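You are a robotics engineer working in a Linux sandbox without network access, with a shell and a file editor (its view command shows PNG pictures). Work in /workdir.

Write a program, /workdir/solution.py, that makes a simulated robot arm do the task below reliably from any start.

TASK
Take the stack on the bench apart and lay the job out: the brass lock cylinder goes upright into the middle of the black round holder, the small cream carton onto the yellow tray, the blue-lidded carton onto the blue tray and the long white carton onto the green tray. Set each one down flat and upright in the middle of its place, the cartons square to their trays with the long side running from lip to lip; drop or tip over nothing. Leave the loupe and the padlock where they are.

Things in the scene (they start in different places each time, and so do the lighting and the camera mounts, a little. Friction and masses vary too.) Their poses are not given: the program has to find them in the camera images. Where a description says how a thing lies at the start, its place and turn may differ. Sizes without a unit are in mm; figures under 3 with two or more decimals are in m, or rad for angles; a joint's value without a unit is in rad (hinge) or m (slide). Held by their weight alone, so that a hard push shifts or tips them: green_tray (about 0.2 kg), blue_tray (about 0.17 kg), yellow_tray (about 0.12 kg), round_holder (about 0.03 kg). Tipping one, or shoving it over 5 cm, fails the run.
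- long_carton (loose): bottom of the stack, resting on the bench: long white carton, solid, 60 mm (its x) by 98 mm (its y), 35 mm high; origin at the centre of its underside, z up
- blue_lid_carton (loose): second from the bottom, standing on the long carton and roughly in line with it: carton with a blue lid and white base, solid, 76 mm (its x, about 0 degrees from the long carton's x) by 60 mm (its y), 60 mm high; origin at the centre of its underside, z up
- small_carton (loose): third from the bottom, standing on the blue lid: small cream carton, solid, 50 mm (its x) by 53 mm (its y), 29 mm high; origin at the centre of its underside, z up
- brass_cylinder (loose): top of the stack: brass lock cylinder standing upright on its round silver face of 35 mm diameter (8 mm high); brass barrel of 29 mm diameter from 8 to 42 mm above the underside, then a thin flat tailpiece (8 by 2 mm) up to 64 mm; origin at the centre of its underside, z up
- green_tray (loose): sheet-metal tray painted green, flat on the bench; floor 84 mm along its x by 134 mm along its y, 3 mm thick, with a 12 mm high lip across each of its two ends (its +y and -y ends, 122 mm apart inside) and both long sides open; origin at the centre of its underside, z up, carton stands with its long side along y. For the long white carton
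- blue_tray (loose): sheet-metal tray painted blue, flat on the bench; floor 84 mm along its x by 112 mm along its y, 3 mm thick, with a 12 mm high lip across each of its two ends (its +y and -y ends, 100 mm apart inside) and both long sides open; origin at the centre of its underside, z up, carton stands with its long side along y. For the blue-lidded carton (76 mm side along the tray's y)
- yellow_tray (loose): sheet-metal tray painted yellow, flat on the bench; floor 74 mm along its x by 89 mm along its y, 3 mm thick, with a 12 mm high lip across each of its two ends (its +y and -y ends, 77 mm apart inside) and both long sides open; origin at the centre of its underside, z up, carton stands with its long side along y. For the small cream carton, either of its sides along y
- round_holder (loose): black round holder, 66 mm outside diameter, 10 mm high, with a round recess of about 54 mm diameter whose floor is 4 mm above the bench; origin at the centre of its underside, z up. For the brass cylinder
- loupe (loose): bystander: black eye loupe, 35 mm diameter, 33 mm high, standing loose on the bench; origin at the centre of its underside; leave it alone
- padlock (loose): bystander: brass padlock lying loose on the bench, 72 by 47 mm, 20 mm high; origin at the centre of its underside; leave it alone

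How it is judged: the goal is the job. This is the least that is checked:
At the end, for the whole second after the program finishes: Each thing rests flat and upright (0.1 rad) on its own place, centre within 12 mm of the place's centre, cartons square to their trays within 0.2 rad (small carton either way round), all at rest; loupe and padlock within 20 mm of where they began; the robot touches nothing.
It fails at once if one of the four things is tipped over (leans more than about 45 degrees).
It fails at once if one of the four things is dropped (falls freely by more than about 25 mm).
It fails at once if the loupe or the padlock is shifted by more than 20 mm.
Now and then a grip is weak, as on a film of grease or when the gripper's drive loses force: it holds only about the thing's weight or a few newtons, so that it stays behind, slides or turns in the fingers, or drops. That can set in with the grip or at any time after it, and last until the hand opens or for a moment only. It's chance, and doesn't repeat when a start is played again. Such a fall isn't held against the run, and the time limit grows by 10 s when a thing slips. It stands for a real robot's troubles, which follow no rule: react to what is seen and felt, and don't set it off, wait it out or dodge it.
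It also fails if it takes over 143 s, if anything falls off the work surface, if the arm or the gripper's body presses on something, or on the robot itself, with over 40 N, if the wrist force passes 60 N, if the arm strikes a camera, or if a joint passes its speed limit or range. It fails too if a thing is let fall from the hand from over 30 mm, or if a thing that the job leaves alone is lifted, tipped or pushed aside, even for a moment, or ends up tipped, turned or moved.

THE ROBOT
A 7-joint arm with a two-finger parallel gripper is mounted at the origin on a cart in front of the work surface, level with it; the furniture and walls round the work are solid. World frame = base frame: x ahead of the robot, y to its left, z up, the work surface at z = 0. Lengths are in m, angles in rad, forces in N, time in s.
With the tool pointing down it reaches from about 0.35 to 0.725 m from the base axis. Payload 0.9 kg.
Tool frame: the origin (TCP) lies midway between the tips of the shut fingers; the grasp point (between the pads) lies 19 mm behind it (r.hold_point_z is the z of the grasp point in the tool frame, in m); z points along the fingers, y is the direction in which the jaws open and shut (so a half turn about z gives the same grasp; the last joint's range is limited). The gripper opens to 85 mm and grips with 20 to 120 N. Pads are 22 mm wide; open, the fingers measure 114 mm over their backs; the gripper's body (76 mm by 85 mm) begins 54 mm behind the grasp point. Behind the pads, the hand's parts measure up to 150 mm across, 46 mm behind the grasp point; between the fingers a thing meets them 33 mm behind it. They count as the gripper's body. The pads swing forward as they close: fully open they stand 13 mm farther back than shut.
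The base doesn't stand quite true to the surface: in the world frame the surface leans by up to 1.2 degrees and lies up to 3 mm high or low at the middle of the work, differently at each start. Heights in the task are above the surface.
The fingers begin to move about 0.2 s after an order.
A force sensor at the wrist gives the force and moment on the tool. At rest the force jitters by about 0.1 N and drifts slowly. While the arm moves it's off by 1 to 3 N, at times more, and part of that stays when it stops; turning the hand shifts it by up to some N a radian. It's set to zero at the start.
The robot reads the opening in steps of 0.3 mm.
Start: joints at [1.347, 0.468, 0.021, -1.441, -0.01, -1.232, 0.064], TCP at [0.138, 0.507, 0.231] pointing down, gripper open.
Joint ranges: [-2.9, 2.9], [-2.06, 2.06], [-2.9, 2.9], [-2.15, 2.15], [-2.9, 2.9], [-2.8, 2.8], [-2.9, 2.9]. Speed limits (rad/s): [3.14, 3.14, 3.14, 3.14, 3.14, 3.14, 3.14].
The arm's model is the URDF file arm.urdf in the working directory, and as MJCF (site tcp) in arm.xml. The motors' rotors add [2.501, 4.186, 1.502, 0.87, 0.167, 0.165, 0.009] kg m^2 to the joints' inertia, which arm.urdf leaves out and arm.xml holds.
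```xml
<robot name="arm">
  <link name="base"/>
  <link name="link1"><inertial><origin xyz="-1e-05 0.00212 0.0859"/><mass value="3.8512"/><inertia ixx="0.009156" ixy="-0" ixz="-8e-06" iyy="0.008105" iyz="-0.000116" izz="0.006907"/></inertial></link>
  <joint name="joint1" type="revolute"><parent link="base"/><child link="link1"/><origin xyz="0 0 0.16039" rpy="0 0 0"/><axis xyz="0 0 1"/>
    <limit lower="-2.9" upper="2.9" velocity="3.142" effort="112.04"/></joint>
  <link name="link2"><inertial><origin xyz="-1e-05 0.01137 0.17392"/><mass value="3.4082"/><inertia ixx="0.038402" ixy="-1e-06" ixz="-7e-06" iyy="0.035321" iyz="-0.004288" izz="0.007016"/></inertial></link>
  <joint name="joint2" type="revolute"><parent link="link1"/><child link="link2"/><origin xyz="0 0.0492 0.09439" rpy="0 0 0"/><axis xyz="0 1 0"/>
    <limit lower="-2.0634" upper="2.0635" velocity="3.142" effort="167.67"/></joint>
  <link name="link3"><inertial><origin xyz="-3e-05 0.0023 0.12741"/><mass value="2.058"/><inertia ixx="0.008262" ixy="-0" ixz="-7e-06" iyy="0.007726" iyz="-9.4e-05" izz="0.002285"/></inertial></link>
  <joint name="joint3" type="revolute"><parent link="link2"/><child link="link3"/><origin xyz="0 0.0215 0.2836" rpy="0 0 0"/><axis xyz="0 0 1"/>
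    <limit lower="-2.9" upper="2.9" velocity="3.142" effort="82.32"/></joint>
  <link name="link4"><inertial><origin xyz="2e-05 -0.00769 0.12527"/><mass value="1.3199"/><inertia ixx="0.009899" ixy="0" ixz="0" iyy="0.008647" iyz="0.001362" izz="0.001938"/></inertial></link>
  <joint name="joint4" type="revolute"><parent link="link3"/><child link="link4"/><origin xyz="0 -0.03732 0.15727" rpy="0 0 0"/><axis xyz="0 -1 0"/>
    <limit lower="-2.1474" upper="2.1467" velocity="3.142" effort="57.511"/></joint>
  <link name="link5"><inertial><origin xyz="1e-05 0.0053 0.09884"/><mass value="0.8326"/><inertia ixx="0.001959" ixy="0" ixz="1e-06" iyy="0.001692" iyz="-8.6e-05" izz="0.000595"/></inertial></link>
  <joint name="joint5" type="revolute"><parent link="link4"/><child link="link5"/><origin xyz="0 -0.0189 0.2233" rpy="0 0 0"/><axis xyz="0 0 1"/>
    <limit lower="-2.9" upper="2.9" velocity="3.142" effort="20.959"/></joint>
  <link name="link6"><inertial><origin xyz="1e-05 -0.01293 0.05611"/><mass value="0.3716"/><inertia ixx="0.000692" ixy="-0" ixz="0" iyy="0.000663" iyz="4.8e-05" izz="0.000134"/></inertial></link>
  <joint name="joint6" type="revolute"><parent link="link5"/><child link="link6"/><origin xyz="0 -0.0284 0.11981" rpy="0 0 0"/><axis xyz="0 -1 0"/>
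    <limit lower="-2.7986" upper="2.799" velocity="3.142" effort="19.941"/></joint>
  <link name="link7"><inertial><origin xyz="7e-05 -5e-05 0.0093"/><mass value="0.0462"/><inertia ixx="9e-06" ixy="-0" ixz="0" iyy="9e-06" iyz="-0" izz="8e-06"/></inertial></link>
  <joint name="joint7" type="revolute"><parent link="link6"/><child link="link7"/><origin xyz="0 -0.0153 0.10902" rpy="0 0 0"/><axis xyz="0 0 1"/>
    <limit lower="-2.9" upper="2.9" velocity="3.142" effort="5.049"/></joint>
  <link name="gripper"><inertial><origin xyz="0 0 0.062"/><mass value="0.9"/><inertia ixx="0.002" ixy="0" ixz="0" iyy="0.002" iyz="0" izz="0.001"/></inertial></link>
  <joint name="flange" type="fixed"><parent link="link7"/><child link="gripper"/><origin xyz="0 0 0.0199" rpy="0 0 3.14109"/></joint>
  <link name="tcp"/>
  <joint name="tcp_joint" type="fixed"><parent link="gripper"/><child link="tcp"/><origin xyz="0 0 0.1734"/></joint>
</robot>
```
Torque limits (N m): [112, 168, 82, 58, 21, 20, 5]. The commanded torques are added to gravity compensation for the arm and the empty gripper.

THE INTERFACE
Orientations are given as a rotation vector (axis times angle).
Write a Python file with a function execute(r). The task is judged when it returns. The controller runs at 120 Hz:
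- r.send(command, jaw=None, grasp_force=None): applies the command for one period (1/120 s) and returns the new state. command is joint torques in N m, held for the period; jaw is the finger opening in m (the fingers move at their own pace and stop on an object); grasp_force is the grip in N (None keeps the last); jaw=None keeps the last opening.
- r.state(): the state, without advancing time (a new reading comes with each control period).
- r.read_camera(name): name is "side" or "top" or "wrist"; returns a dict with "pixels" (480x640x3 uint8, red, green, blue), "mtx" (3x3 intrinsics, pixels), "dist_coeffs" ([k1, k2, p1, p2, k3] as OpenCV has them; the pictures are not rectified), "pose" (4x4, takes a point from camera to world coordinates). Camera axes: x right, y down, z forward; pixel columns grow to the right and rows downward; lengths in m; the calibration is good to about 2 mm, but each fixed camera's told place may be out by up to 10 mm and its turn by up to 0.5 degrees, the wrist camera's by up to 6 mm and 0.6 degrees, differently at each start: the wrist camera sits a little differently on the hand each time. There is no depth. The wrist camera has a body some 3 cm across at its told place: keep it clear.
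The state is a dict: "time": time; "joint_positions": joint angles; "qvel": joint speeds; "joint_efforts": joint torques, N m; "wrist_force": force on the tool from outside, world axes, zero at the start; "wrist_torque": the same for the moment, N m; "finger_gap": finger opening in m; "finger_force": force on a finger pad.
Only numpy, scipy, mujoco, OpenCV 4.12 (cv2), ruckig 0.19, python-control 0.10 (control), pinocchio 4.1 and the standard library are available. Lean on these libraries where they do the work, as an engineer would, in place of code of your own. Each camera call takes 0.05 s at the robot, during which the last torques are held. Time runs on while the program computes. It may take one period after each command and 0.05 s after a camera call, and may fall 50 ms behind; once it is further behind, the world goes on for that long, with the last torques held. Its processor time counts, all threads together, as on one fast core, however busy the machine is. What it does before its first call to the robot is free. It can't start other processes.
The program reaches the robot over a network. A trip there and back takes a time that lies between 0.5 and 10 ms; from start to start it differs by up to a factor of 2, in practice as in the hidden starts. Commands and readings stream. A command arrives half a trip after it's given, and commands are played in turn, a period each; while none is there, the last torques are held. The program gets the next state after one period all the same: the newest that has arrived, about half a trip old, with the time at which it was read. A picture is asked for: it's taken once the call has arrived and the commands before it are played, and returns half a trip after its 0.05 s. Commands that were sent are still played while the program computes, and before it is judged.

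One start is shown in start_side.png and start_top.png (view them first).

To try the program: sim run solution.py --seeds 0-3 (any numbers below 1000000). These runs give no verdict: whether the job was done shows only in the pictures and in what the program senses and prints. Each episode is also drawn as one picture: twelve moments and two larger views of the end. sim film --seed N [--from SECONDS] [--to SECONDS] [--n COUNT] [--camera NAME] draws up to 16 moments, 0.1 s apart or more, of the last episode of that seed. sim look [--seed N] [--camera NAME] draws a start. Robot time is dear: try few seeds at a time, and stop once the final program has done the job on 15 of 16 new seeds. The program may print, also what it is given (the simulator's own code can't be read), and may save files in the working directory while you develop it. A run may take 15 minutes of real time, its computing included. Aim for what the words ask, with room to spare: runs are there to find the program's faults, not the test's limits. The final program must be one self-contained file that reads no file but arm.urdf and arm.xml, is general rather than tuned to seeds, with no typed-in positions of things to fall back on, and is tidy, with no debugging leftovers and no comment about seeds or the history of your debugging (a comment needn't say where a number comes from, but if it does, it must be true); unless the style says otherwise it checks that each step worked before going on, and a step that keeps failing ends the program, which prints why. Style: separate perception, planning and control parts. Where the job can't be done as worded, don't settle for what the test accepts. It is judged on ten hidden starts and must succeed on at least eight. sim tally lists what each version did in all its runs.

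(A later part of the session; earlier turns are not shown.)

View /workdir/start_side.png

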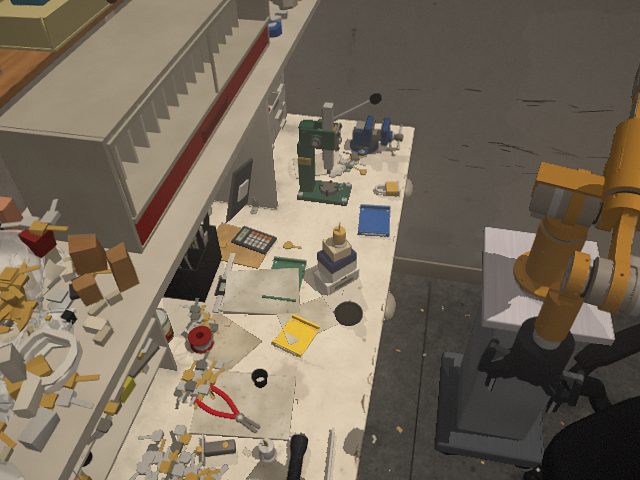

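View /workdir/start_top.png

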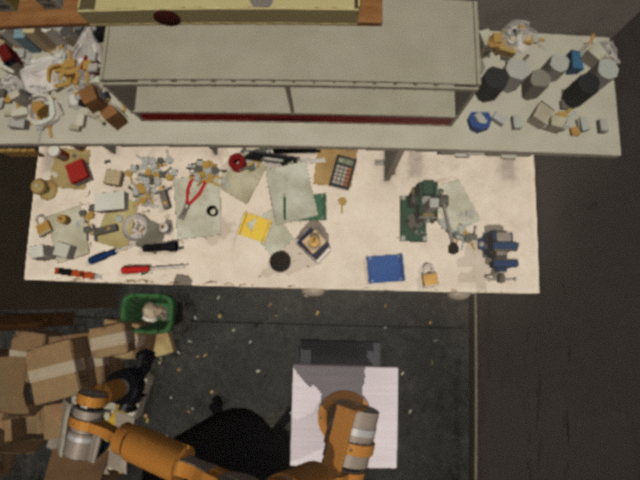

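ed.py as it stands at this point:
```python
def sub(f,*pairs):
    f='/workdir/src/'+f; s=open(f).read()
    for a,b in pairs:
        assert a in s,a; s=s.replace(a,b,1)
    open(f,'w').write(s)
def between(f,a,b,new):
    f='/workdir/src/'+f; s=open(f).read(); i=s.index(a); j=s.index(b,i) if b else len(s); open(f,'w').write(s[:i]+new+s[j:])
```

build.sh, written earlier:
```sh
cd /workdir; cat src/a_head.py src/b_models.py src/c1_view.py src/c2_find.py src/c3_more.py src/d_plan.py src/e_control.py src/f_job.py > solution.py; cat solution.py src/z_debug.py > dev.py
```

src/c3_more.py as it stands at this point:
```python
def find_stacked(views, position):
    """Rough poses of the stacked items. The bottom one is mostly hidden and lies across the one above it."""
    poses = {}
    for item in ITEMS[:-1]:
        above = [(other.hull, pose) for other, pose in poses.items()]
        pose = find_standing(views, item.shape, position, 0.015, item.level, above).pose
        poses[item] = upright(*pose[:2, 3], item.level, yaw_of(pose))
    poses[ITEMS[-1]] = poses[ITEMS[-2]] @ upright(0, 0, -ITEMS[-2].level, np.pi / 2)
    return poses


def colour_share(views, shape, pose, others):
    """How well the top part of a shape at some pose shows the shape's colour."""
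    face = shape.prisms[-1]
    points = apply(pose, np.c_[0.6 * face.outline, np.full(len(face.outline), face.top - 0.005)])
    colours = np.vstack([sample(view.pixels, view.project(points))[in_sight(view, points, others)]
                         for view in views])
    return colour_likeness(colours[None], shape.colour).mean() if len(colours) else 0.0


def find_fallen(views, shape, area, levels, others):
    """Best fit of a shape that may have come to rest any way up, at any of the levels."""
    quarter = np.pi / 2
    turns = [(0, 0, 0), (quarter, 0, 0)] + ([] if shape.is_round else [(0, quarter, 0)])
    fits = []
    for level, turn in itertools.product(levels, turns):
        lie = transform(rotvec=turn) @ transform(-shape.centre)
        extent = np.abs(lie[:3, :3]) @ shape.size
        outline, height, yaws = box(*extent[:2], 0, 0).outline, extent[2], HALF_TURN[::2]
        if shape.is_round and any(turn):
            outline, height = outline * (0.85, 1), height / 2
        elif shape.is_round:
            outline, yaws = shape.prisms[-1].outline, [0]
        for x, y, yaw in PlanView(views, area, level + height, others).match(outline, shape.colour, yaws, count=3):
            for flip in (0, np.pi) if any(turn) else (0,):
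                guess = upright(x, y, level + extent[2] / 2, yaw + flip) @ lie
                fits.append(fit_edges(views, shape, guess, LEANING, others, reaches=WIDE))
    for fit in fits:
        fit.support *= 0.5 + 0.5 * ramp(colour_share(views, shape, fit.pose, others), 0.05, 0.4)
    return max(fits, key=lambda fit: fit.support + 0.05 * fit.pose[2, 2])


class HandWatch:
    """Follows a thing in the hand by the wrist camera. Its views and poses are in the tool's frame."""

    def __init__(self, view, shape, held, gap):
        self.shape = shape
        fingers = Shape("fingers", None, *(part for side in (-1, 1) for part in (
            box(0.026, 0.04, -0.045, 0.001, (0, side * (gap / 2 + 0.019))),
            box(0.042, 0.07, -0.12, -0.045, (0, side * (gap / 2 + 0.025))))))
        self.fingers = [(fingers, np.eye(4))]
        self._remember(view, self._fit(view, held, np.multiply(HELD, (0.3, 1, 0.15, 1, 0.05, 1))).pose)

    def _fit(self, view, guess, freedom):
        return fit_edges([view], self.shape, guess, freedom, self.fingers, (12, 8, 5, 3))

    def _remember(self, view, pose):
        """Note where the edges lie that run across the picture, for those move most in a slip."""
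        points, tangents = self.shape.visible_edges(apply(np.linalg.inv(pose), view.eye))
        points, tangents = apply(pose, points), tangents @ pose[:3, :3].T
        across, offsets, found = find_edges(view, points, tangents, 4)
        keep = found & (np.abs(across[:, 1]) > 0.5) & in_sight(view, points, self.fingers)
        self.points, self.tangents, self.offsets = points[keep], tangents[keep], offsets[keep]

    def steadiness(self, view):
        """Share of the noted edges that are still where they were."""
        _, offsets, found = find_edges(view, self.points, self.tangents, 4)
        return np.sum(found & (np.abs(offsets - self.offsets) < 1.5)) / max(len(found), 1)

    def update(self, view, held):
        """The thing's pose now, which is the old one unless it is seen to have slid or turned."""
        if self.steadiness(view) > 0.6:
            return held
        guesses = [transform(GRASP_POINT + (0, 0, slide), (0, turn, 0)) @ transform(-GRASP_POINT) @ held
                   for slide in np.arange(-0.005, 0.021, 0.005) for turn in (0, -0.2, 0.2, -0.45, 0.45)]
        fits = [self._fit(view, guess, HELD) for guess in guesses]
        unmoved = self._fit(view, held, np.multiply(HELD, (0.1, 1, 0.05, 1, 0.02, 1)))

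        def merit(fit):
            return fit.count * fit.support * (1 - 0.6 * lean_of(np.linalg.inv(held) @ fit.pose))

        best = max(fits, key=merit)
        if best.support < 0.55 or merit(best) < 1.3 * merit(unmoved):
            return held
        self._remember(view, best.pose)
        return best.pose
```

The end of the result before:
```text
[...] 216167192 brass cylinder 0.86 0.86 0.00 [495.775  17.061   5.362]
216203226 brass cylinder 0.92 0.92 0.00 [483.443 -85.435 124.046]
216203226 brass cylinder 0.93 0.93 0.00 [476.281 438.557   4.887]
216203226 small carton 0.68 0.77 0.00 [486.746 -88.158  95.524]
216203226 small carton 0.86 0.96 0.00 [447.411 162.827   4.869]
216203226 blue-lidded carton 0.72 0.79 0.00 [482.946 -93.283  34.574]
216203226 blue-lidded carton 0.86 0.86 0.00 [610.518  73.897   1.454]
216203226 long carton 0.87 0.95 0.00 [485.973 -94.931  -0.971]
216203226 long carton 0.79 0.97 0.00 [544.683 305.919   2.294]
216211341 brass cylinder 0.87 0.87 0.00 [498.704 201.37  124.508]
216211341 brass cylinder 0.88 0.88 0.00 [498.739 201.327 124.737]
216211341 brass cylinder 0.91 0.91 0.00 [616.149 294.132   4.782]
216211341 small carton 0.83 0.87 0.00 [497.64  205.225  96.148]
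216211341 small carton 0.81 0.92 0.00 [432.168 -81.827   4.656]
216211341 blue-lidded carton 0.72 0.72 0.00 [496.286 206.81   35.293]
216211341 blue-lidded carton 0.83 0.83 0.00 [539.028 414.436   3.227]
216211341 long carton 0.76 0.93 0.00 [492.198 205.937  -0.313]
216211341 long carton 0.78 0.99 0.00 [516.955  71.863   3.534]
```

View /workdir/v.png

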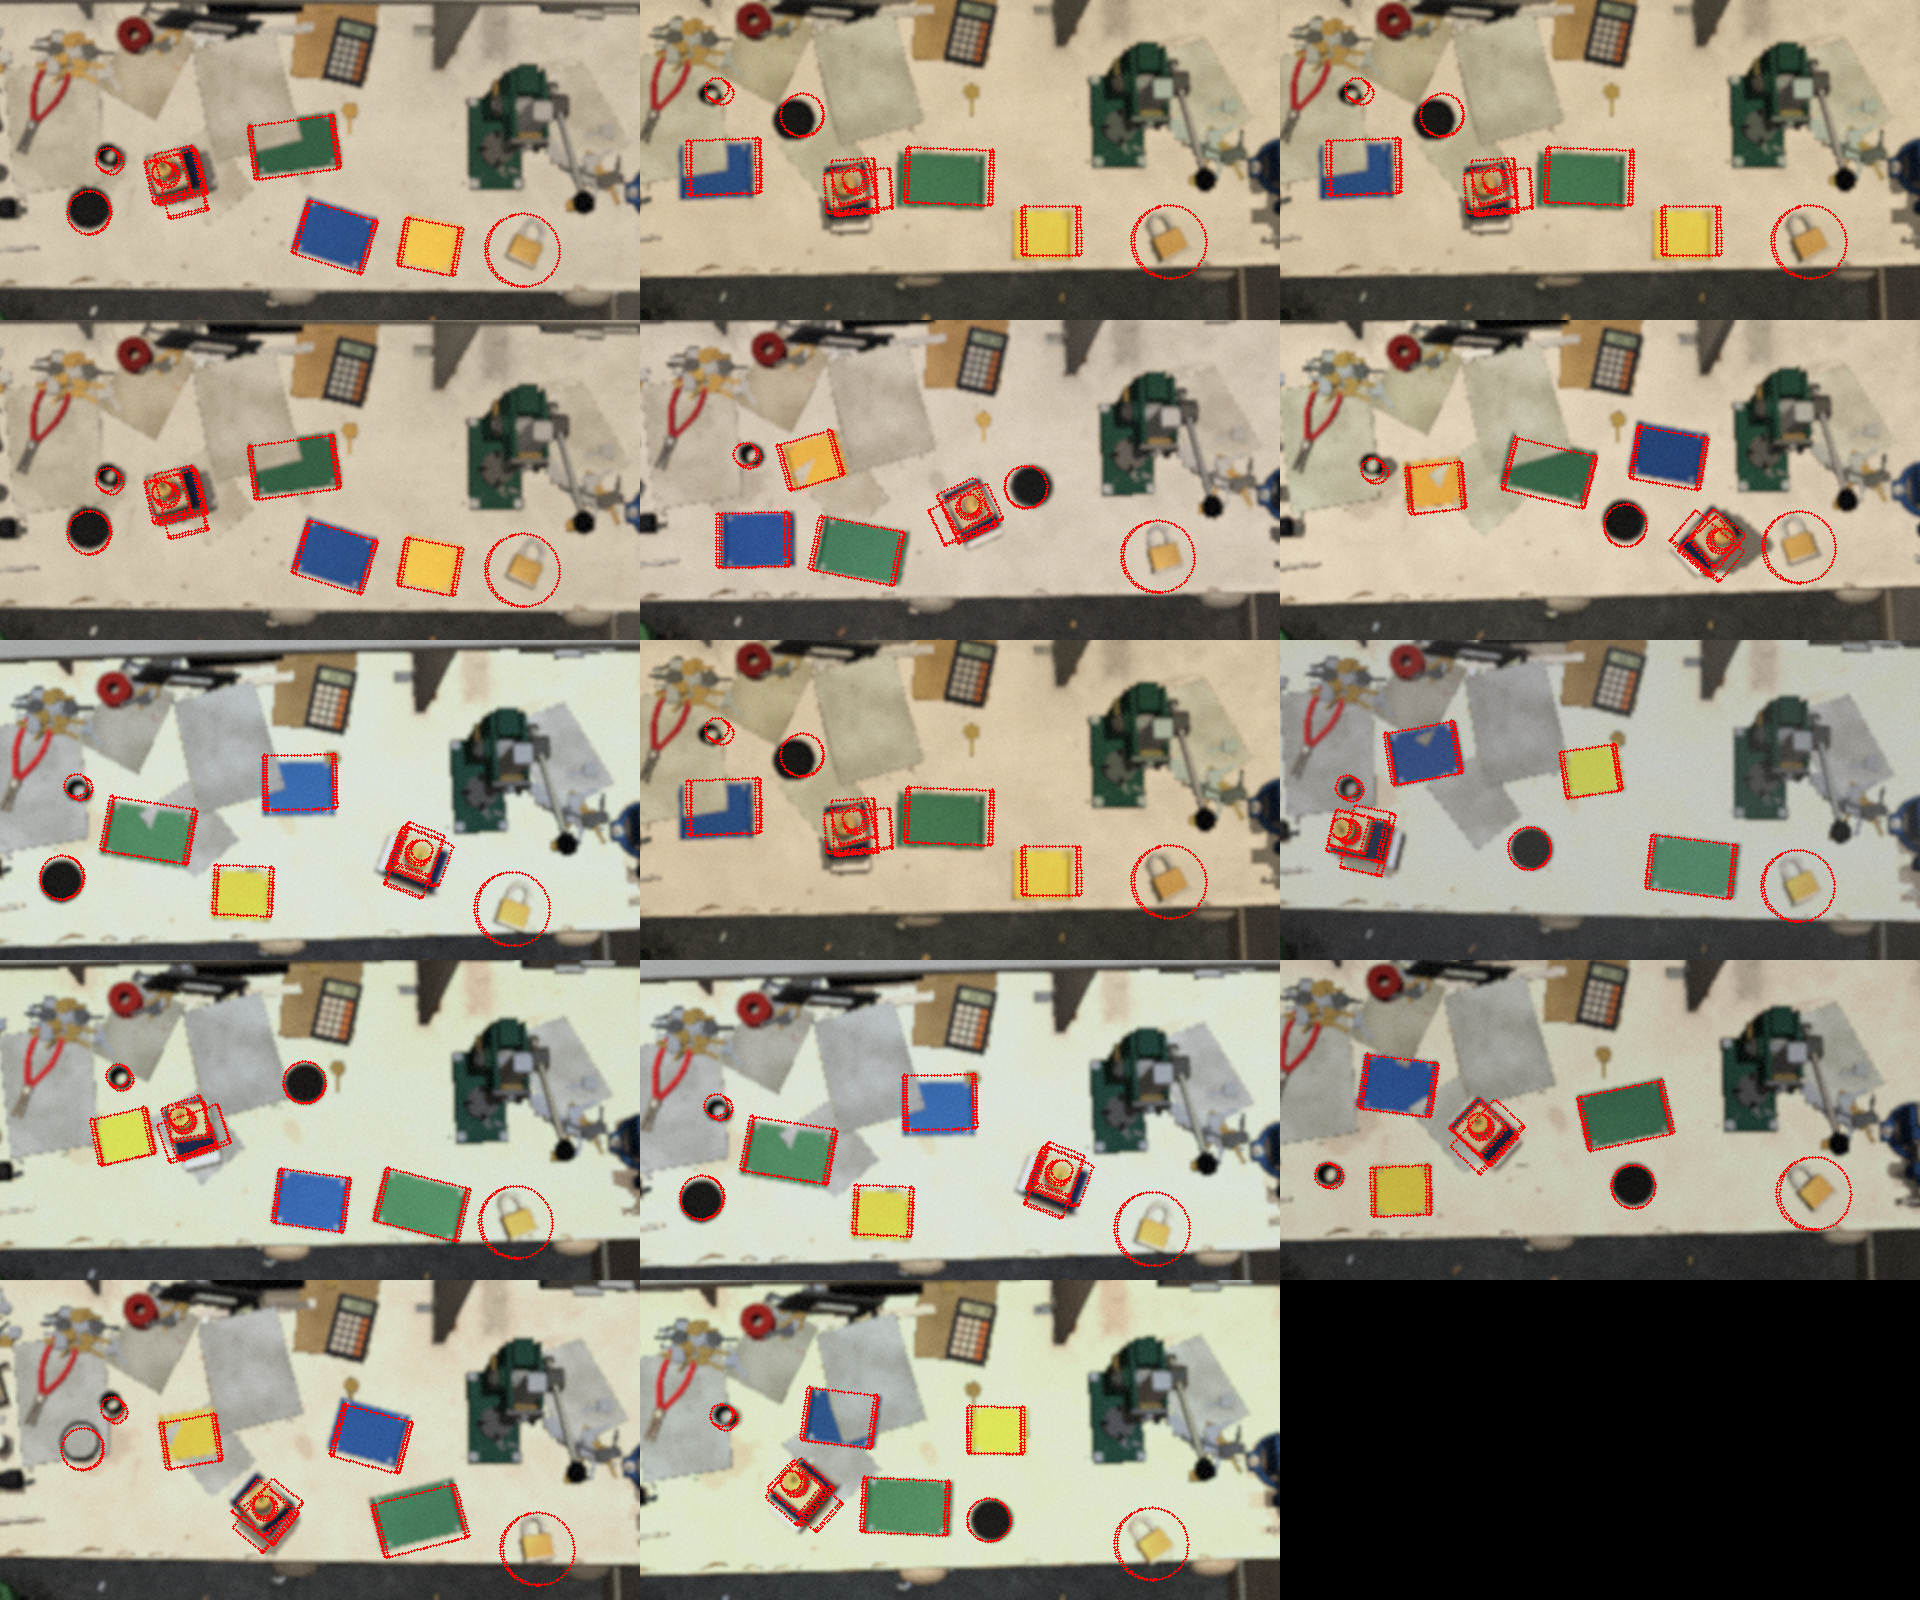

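```bash
cd /workdir; python - <<'E'
from ed import *
sub('c3_more.py',('is mostly hidden and lies across the one above it','is mostly hidden, but is square to the one above it'),
('''    poses[ITEMS[-1]] = poses[ITEMS[-2]] @ upright(0, 0, -ITEMS[-2].level, np.pi / 2)
''','''    above = [(other.hull, pose) for other, pose in poses.items()]
    guesses = [poses[ITEMS[-2]] @ upright(0, 0, -ITEMS[-2].level, turn) for turn in (0, np.pi / 2)]
    fits = [fit_edges(views, ITEMS[-1].shape, guess, STANDING, above, WIDE) for guess in guesses]
    pose = max(fits, key=lambda fit: fit.support).pose
    poses[ITEMS[-1]] = upright(*pose[:2, 3], 0, yaw_of(pose))
'''))
E
sh build.sh; time sim run dev.py --seeds 2,3,5,6 | grep -v find_standing
cat > mc.py <<'E'
exec(open('off.py').read())
import collections
def poly(sh,p,m=0): 
    o=max((q.outline for q in sh.prisms),key=np.max); return apply(p,np.c_[o*(1+m/np.abs(o).max(0)),0*o[:,0]])[:,:2].astype('f4')*1000
def layout(rng):
    while True:
        L=[(Shape('','',disc(.075,0,.02)),upright(rng.uniform(.41,.46),rng.uniform(-.3,-.235),0,0)),(LOUPE,upright(rng.uniform(.47,.66),rng.uniform(.33,.44),0,0)),FURNITURE[4]]
        for sh in [Shape('','',box(.07,.1,0,.03))]+[i.place for i in ITEMS]:
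            for k in range(100):
                st=len(L)==3;p=upright(rng.uniform(.44,.58) if st else rng.uniform(.42,.635),rng.uniform(-.12,.45),0,rng.uniform(-3,3) if st else rng.uniform(-.3,.3))
                if np.hypot(*p[:2,3])<.725 and all(cv2.intersectConvexConvex(poly(sh,p,.018),poly(*o))[0]==0 for o in L): L.append((sh,p));break
        if len(L)==8:return L
class FA:
    time=0;bench=np.eye(4)
    def __init__(s): s.waypoint=Job.SURVEY[-1];s.T=0
    def park(s):pass
    def set_jaws(s,*a,**k):pass
    def force_guard(s,l):return None
    def move(s,path,*a,**k):
        for w in path:s.T+=travel_time(s.waypoint,w)+.3;s.waypoint=w
        return True
mode=sys.argv[1];res=collections.Counter()
for seed in range(int(sys.argv[2]),int(sys.argv[3])):
    rng=np.random.default_rng(seed);L=layout(rng);J=Job.__new__(Job);J.arm=FA();J.planner=Planner(KINEMATICS);J.view=lambda:None
    J.places=dict(L[4:]);J.bystanders=[L[1],(PADLOCK,L[0][1])];J.poses={i:L[3][1]@upright(*rng.uniform(-.005,.005,2),i.level,rng.uniform(-.15,.15)) for i in ITEMS}
    t=time.process_time();vict=ITEMS[seed%4]
    try:
        for it in ITEMS:
            if mode!='plain' and it is vict:
                for k in range(1000):
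                    p=upright(rng.uniform(.43,.62),rng.uniform(-.1,.42),0,rng.uniform(-3,3))
                    if all(cv2.intersectConvexConvex(poly(Shape('','',disc(.1,0,.03)),p),poly(*o))[0]==0 for o in L[:4]+[(o.hull,J.poses[o]) for o in ITEMS]):break
                if mode=='tip':
                    R=transform(rotvec=[(1.57,0,0),(0,1.57,0)][seed//4%2])@transform(-it.shape.centre);p=p@R;p[2,3]-=apply(p,it.shape.points)[:,2].min()
                J.poses[it]=p
            st='look';J.look_at(J.poses[it][:3,3]+(0,0,it.shape.size[2]),.085,2)
            st='grasp';g=J.planner.grasp(J.arm.waypoint,it,J.poses[it],J.places[it.place],J.others(it))
            st='approach';J.travel(J.above(it,g.waypoint));J.arm.move([g.waypoint,raised(g.waypoint,.013)])
            st='carry';c,goal=J.planner.set_down(J.arm.waypoint,it,g,J.places[it.place],J.others(it))
            for w in (g.waypoint,goal,raised(goal,.06)):
                cl=clearances([w],body_spheres(g.opening),J.others(it));k=cl.argmin()
                if cl[k]<0:print(seed,it.shape.name,'close',(FURNITURE+J.others(it))[k][0].name,round(cl[k],4),w)
            J.arm.move(J.planner.route(J.arm.waypoint,raised(goal,.025),body_spheres(g.width,(it,g.held)),J.others(it))+[goal])
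            J.poses[it]=tool_pose(goal)@g.held;assert lean_of(J.poses[it])<.02;J.arm.move([J.above(it,goal)])
            st='verify';J.look_at(J.poses[it][:3,3]+(0,0,it.shape.size[2]),.085,2)
        res['ok']+=1
    except JobError as e: print(seed,it.shape.name,st,e,J.poses[it][:3,3],J.places[it.place][:2,3],J.arm.waypoint);res[st]+=1
    if time.process_time()-t>4:print(seed,'cpu',time.process_time()-t)
print(res)
E
export OMP_NUM_THREADS=1; python mc.py plain 0 60 >o1 2>&1 & python mc.py plain 60 120 >o2 2>&1 & python mc.py drop 0 48 >o3 2>&1 & python mc.py tip 0 40 >o4 2>&1; wait; tail -n 50 o1 o2 o3 o4
```

```text
seed 2: ran (89.23 s, 4.89 s of it while the program computed)
  peaks (forces smoothed over 0.04 s; joint_speed as a share of its limit): {'wrist_N': 18.04, 'joint_speed': 0.66}
  printed:
          . touch True at 0.5 mm
      27.0 s  brass cylinder: 0.0 mm from the middle of the round holder, 0.000 rad off square, leaning 0.00 rad
          . 38.0 hand steady 0.18/33 d [-1.1 -0.   4.3] rot 0.7
          . touch True at 0.2 mm
      43.4 s  small carton: 1.1 mm from the middle of the yellow tray, 0.008 rad off square, leaning 0.00 rad
          . touch True at -0.3 mm
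      59.9 s  blue-lidded carton: 0.9 mm from the middle of the blue tray, 0.001 rad off square, leaning 0.00 rad
      69.3 s  long carton: the grip is not holding; putting it back
          . touch True at -0.6 mm
      74.8 s  long carton: 271.6 mm from the middle of the green tray, 0.991 rad off square, leaning 0.00 rad
          . touch True at -0.6 mm
      87.3 s  long carton: 1.6 mm from the middle of the green tray, 0.001 rad off square, leaning 0.00 rad
      87.3 s  done: all four things are in their places
          ! weak at 37.84 z 0.031
          ! weak at 68.83 z 0.003
    /workdir/data/r_216812348.pkl
seed 3: ran (68.93 s, 4.17 s of it while the program computed)
  peaks (forces smoothed over 0.04 s; joint_speed as a share of its limit): {'wrist_N': 15.26, 'joint_speed': 0.66}
  printed:
          . touch True at 0.4 mm
      25.8 s  brass cylinder: 0.1 mm from the middle of the round holder, 0.000 rad off square, leaning 0.00 rad
          . touch True at -0.0 mm
      38.8 s  small carton: 1.2 mm from the middle of the yellow tray, 0.002 rad off square, leaning 0.00 rad
          . touch True at -0.6 mm
      53.2 s  blue-lidded carton: 0.5 mm from the middle of the blue tray, 0.003 rad off square, leaning 0.00 rad
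          . 60.5 hand steady 0.63/27 d [0. 0. 0.] rot 0.0
          . 62.0 hand steady 0.52/27 d [0. 0. 0.] rot 0.0
          . touch True at 0.7 mm
      67.1 s  long carton: 1.1 mm from the middle of the green tray, 0.002 rad off square, leaning 0.00 rad
      67.1 s  done: all four things are in their places
    /workdir/data/r_216791733.pkl
seed 5: ran (68.71 s, 4.08 s of it while the program computed)
  peaks (forces smoothed over 0.04 s; joint_speed as a share of its limit): {'wrist_N': 10.62, 'joint_speed': 0.69}
  printed:
          . touch True at 0.3 mm
      25.1 s  brass cylinder: 0.1 mm from the middle of the round holder, 0.000 rad off square, leaning 0.00 rad
          . touch True at 0.9 mm
      38.5 s  small carton: 0.3 mm from the middle of the yellow tray, 0.001 rad off square, leaning 0.00 rad
          . touch True at -0.8 mm
      52.4 s  blue-lidded carton: 2.2 mm from the middle of the blue tray, 0.010 rad off square, leaning 0.04 rad
          . touch True at -0.0 mm
      66.9 s  long carton: 0.7 mm from the middle of the green tray, 0.008 rad off square, leaning 0.00 rad
      66.9 s  done: all four things are in their places
    /workdir/data/r_216793489.pkl
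seed 6: ran (68.95 s, 3.88 s of it while the program computed)
  peaks (forces smoothed over 0.04 s; joint_speed as a share of its limit): {'wrist_N': 11.03, 'joint_speed': 0.66}
  printed:
          . touch True at 0.8 mm
      24.5 s  brass cylinder: 0.2 mm from the middle of the round holder, 0.000 rad off square, leaning 0.00 rad
          . touch True at -1.5 mm
      38.7 s  small carton: 0.8 mm from the middle of the yellow tray, 0.000 rad off square, leaning 0.00 rad
          . touch True at 0.3 mm
      52.5 s  blue-lidded carton: 0.4 mm from the middle of the blue tray, 0.005 rad off square, leaning 0.00 rad
          . touch True at 0.1 mm
      67.1 s  long carton: 0.5 mm from the middle of the green tray, 0.004 rad off square, leaning 0.00 rad
      67.1 s  done: all four things are in their places
    /workdir/data/r_216794462.pkl
seed 2 drawn, picture: /workdir/pics/film_21_2.png
seed 3 drawn, picture: /workdir/pics/film_21_3.png
seed 5 drawn, picture: /workdir/pics/film_21_5.png
seed 6 drawn, picture: /workdir/pics/film_21_6.png
4 run
==> o1 <==
4 long carton close shelf -0.0047 [0.635 0.158 0.066 1.831 0.   ]
6 small carton close shelf -0.0004 [0.63  0.351 0.066 1.742 0.   ]
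7 blue-lidded carton close shelf -0.0026 [0.633 0.003 0.079 1.367 0.   ]
7 long carton close shelf -0.0004 [0.63  0.216 0.066 1.634 0.   ]
11 long carton close shelf -0.0042 [0.634 0.142 0.066 1.685 0.   ]
13 small carton close shelf -0.0005 [0.631 0.187 0.066 1.713 0.   ]
16 long carton close shelf -0.0027 [0.633 0.299 0.066 1.585 0.   ]
33 long carton close brass cylinder -0.001 [0.525 0.084 0.003 0.042 0.   ]
33 long carton close shelf -0.0003 [ 0.63   0.187  0.066 -1.49   0.   ]
50 small carton close shelf -0.0021 [ 0.632  0.106  0.066 -1.674  0.   ]
55 long carton close shelf -0.0043 [0.634 0.182 0.066 1.583 0.   ]
Counter({'ok': 60})

==> o2 <==
60 brass cylinder close shelf -0.0032 [0.633 0.104 0.081 2.094 0.   ]
73 long carton close shelf -0.0048 [0.635 0.342 0.066 1.686 0.   ]
81 blue-lidded carton close shelf -0.0029 [0.633 0.068 0.079 1.688 0.   ]
82 long carton close shelf -0.0026 [0.633 0.228 0.066 1.807 0.   ]
87 blue-lidded carton close shelf -0.0007 [0.631 0.204 0.079 1.291 0.   ]
93 long carton close shelf -0.0024 [0.632 0.281 0.066 1.434 0.   ]
97 long carton close shelf -0.0019 [0.632 0.195 0.066 1.662 0.   ]
98 blue-lidded carton close shelf -0.0011 [0.631 0.347 0.079 1.651 0.   ]
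100 brass cylinder close shelf -0.001 [0.631 0.042 0.081 1.047 0.   ]
107 brass cylinder close blue-lidded carton -0.0008 [0.469 0.006 0.021 2.094 0.   ]
113 long carton close shelf -0.0045 [ 0.634  0.139  0.066 -1.625  0.   ]
Counter({'ok': 60})

==> o3 <==
4 long carton close shelf -0.0047 [0.635 0.158 0.066 1.831 0.   ]
5 small carton close blue tray -0.001 [0.504 0.315 0.003 0.854 0.   ]
6 small carton close shelf -0.0004 [0.63  0.351 0.066 1.742 0.   ]
7 blue-lidded carton close shelf -0.0026 [0.633 0.003 0.079 1.367 0.   ]
7 long carton close shelf -0.0004 [0.63  0.216 0.066 1.634 0.   ]
9 small carton close blue tray -0.001 [0.533 0.221 0.003 2.126 0.   ]
11 long carton close shelf -0.0042 [ 0.634  0.142  0.066 -1.456  0.   ]
13 small carton close shelf -0.0005 [ 0.631  0.187  0.066 -1.429  0.   ]
16 long carton close shelf -0.0027 [0.633 0.299 0.066 1.585 0.   ]
18 blue-lidded carton close small carton -0.0048 [0.525 0.067 0.016 1.35  0.   ]
27 long carton close brass cylinder -0.0018 [0.479 0.271 0.003 2.768 0.   ]
33 long carton close brass cylinder -0.001 [0.525 0.084 0.003 0.042 0.   ]
33 long carton close shelf -0.0003 [ 0.63   0.187  0.066 -1.49   0.   ]
Counter({'ok': 48})

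==> o4 <==
0 brass cylinder grasp no grasp of the brass cylinder is clear and within reach [ 0.607 -0.053  0.017] [0.577 0.19 ] [ 0.568 -0.054  0.144  2.313  0.   ]
1 small carton close loupe -0.002 [0.476 0.303 0.016 1.439 0.785]
3 long carton grasp no grasp of the long carton is clear and within reach [0.56  0.028 0.048] [0.456 0.43 ] [0.56  0.026 0.168 1.65  0.   ]
4 brass cylinder grasp no grasp of the brass cylinder is clear and within reach [0.491 0.383 0.017] [0.458 0.377] [0.489 0.383 0.144 0.263 0.   ]
5 small carton approach no clear route for the hand [0.493 0.324 0.024] [0.56  0.014] [ 0.491  0.325  0.138 -0.218  0.   ]
6 small carton close shelf -0.0004 [0.63  0.351 0.066 1.742 0.   ]
7 blue-lidded carton close shelf -0.0026 [0.633 0.003 0.079 1.367 0.   ]
7 long carton grasp no grasp of the long carton is clear and within reach [0.58  0.138 0.029] [0.63  0.216] [0.579 0.136 0.149 1.434 0.   ]
8 brass cylinder grasp no grasp of the brass cylinder is clear and within reach [ 0.537 -0.037  0.017] [ 0.5   -0.059] [ 0.535 -0.038  0.144  0.732  0.   ]
9 small carton approach no clear route for the hand [0.525 0.233 0.026] [0.579 0.039] [0.524 0.231 0.14  1.218 0.   ]
10 blue-lidded carton approach no clear route for the hand [0.486 0.199 0.038] [0.486 0.433] [0.486 0.197 0.183 1.589 0.   ]
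11 long carton approach no clear route for the hand [0.416 0.056 0.048] [0.634 0.142] [0.417 0.054 0.168 1.734 0.   ]
12 brass cylinder grasp no grasp of the brass cylinder is clear and within reach [ 0.626 -0.072  0.017] [0.445 0.391] [ 0.58  -0.109  0.264 -1.714  0.   ]
14 blue-lidded carton approach no clear route for the hand [0.583 0.342 0.03 ] [0.618 0.076] [0.584 0.341 0.175 2.131 0.   ]
15 long carton grasp no grasp of the long carton is clear and within reach [0.442 0.315 0.029] [0.422 0.315] [0.443 0.313 0.149 2.22  0.   ]
16 long carton close shelf -0.0027 [0.633 0.299 0.066 1.585 0.   ]
17 small carton grasp no grasp of the small carton is clear and within reach [0.481 0.352 0.026] [ 0.459 -0.026] [0.48  0.35  0.14  1.031 0.   ]
19 long carton grasp no grasp of the long carton is clear and within reach [ 0.424 -0.051  0.048] [ 0.442 -0.083] [ 0.424 -0.053  0.168  1.481  0.   ]
20 brass cylinder close green tray -0.0013 [ 0.522 -0.046  0.012  1.697  0.785]
22 blue-lidded carton grasp no grasp of the blue-lidded carton is clear and within reach [ 0.601 -0.036  0.03 ] [0.605 0.293] [ 0.602 -0.038  0.175  1.94   0.   ]
23 long carton grasp no grasp of the long carton is clear and within reach [0.463 0.289 0.029] [0.423 0.436] [0.463 0.287 0.149 1.758 0.   ]
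24 brass cylinder grasp no grasp of the brass cylinder is clear and within reach [ 0.509 -0.024  0.017] [0.439 0.303] [ 0.507 -0.025  0.144  0.753  0.   ]
25 small carton grasp no grasp of the small carton is clear and within reach [0.484 0.25  0.026] [0.509 0.094] [0.482 0.249 0.14  0.477 0.   ]
26 blue-lidded carton grasp no grasp of the blue-lidded carton is clear and within reach [0.468 0.065 0.038] [ 0.481 -0.059] [0.469 0.063 0.183 1.737 0.   ]
28 brass cylinder close yellow tray -0.0013 [0.517 0.401 0.012 2.624 0.785]
30 blue-lidded carton grasp no grasp of the blue-lidded carton is clear and within reach [0.553 0.146 0.03 ] [0.598 0.395] [0.553 0.144 0.175 1.859 0.   ]
31 long carton grasp no grasp of the long carton is clear and within reach [0.445 0.024 0.029] [ 0.433 -0.037] [0.446 0.022 0.149 1.655 0.   ]
32 brass cylinder close blue tray -0.0013 [ 0.59   0.053  0.012  0.807 -0.785]
33 small carton grasp no grasp of the small carton is clear and within reach [0.492 0.348 0.026] [ 0.472 -0.092] [0.491 0.346 0.14  1.015 0.   ]
37 small carton grasp no grasp of the small carton is clear and within reach [ 0.464 -0.07   0.024] [0.602 0.279] [ 0.462 -0.07   0.138 -0.15   0.   ]
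39 long carton grasp no grasp of the long carton is clear and within reach [ 0.586 -0.068  0.029] [ 0.615 -0.042] [ 0.547 -0.067  0.149 -2.516  0.   ]
Counter({'grasp': 19, 'ok': 16, 'approach': 5})

real	1m56.814s
user	0m0.033s
sys	0m0.012s
```

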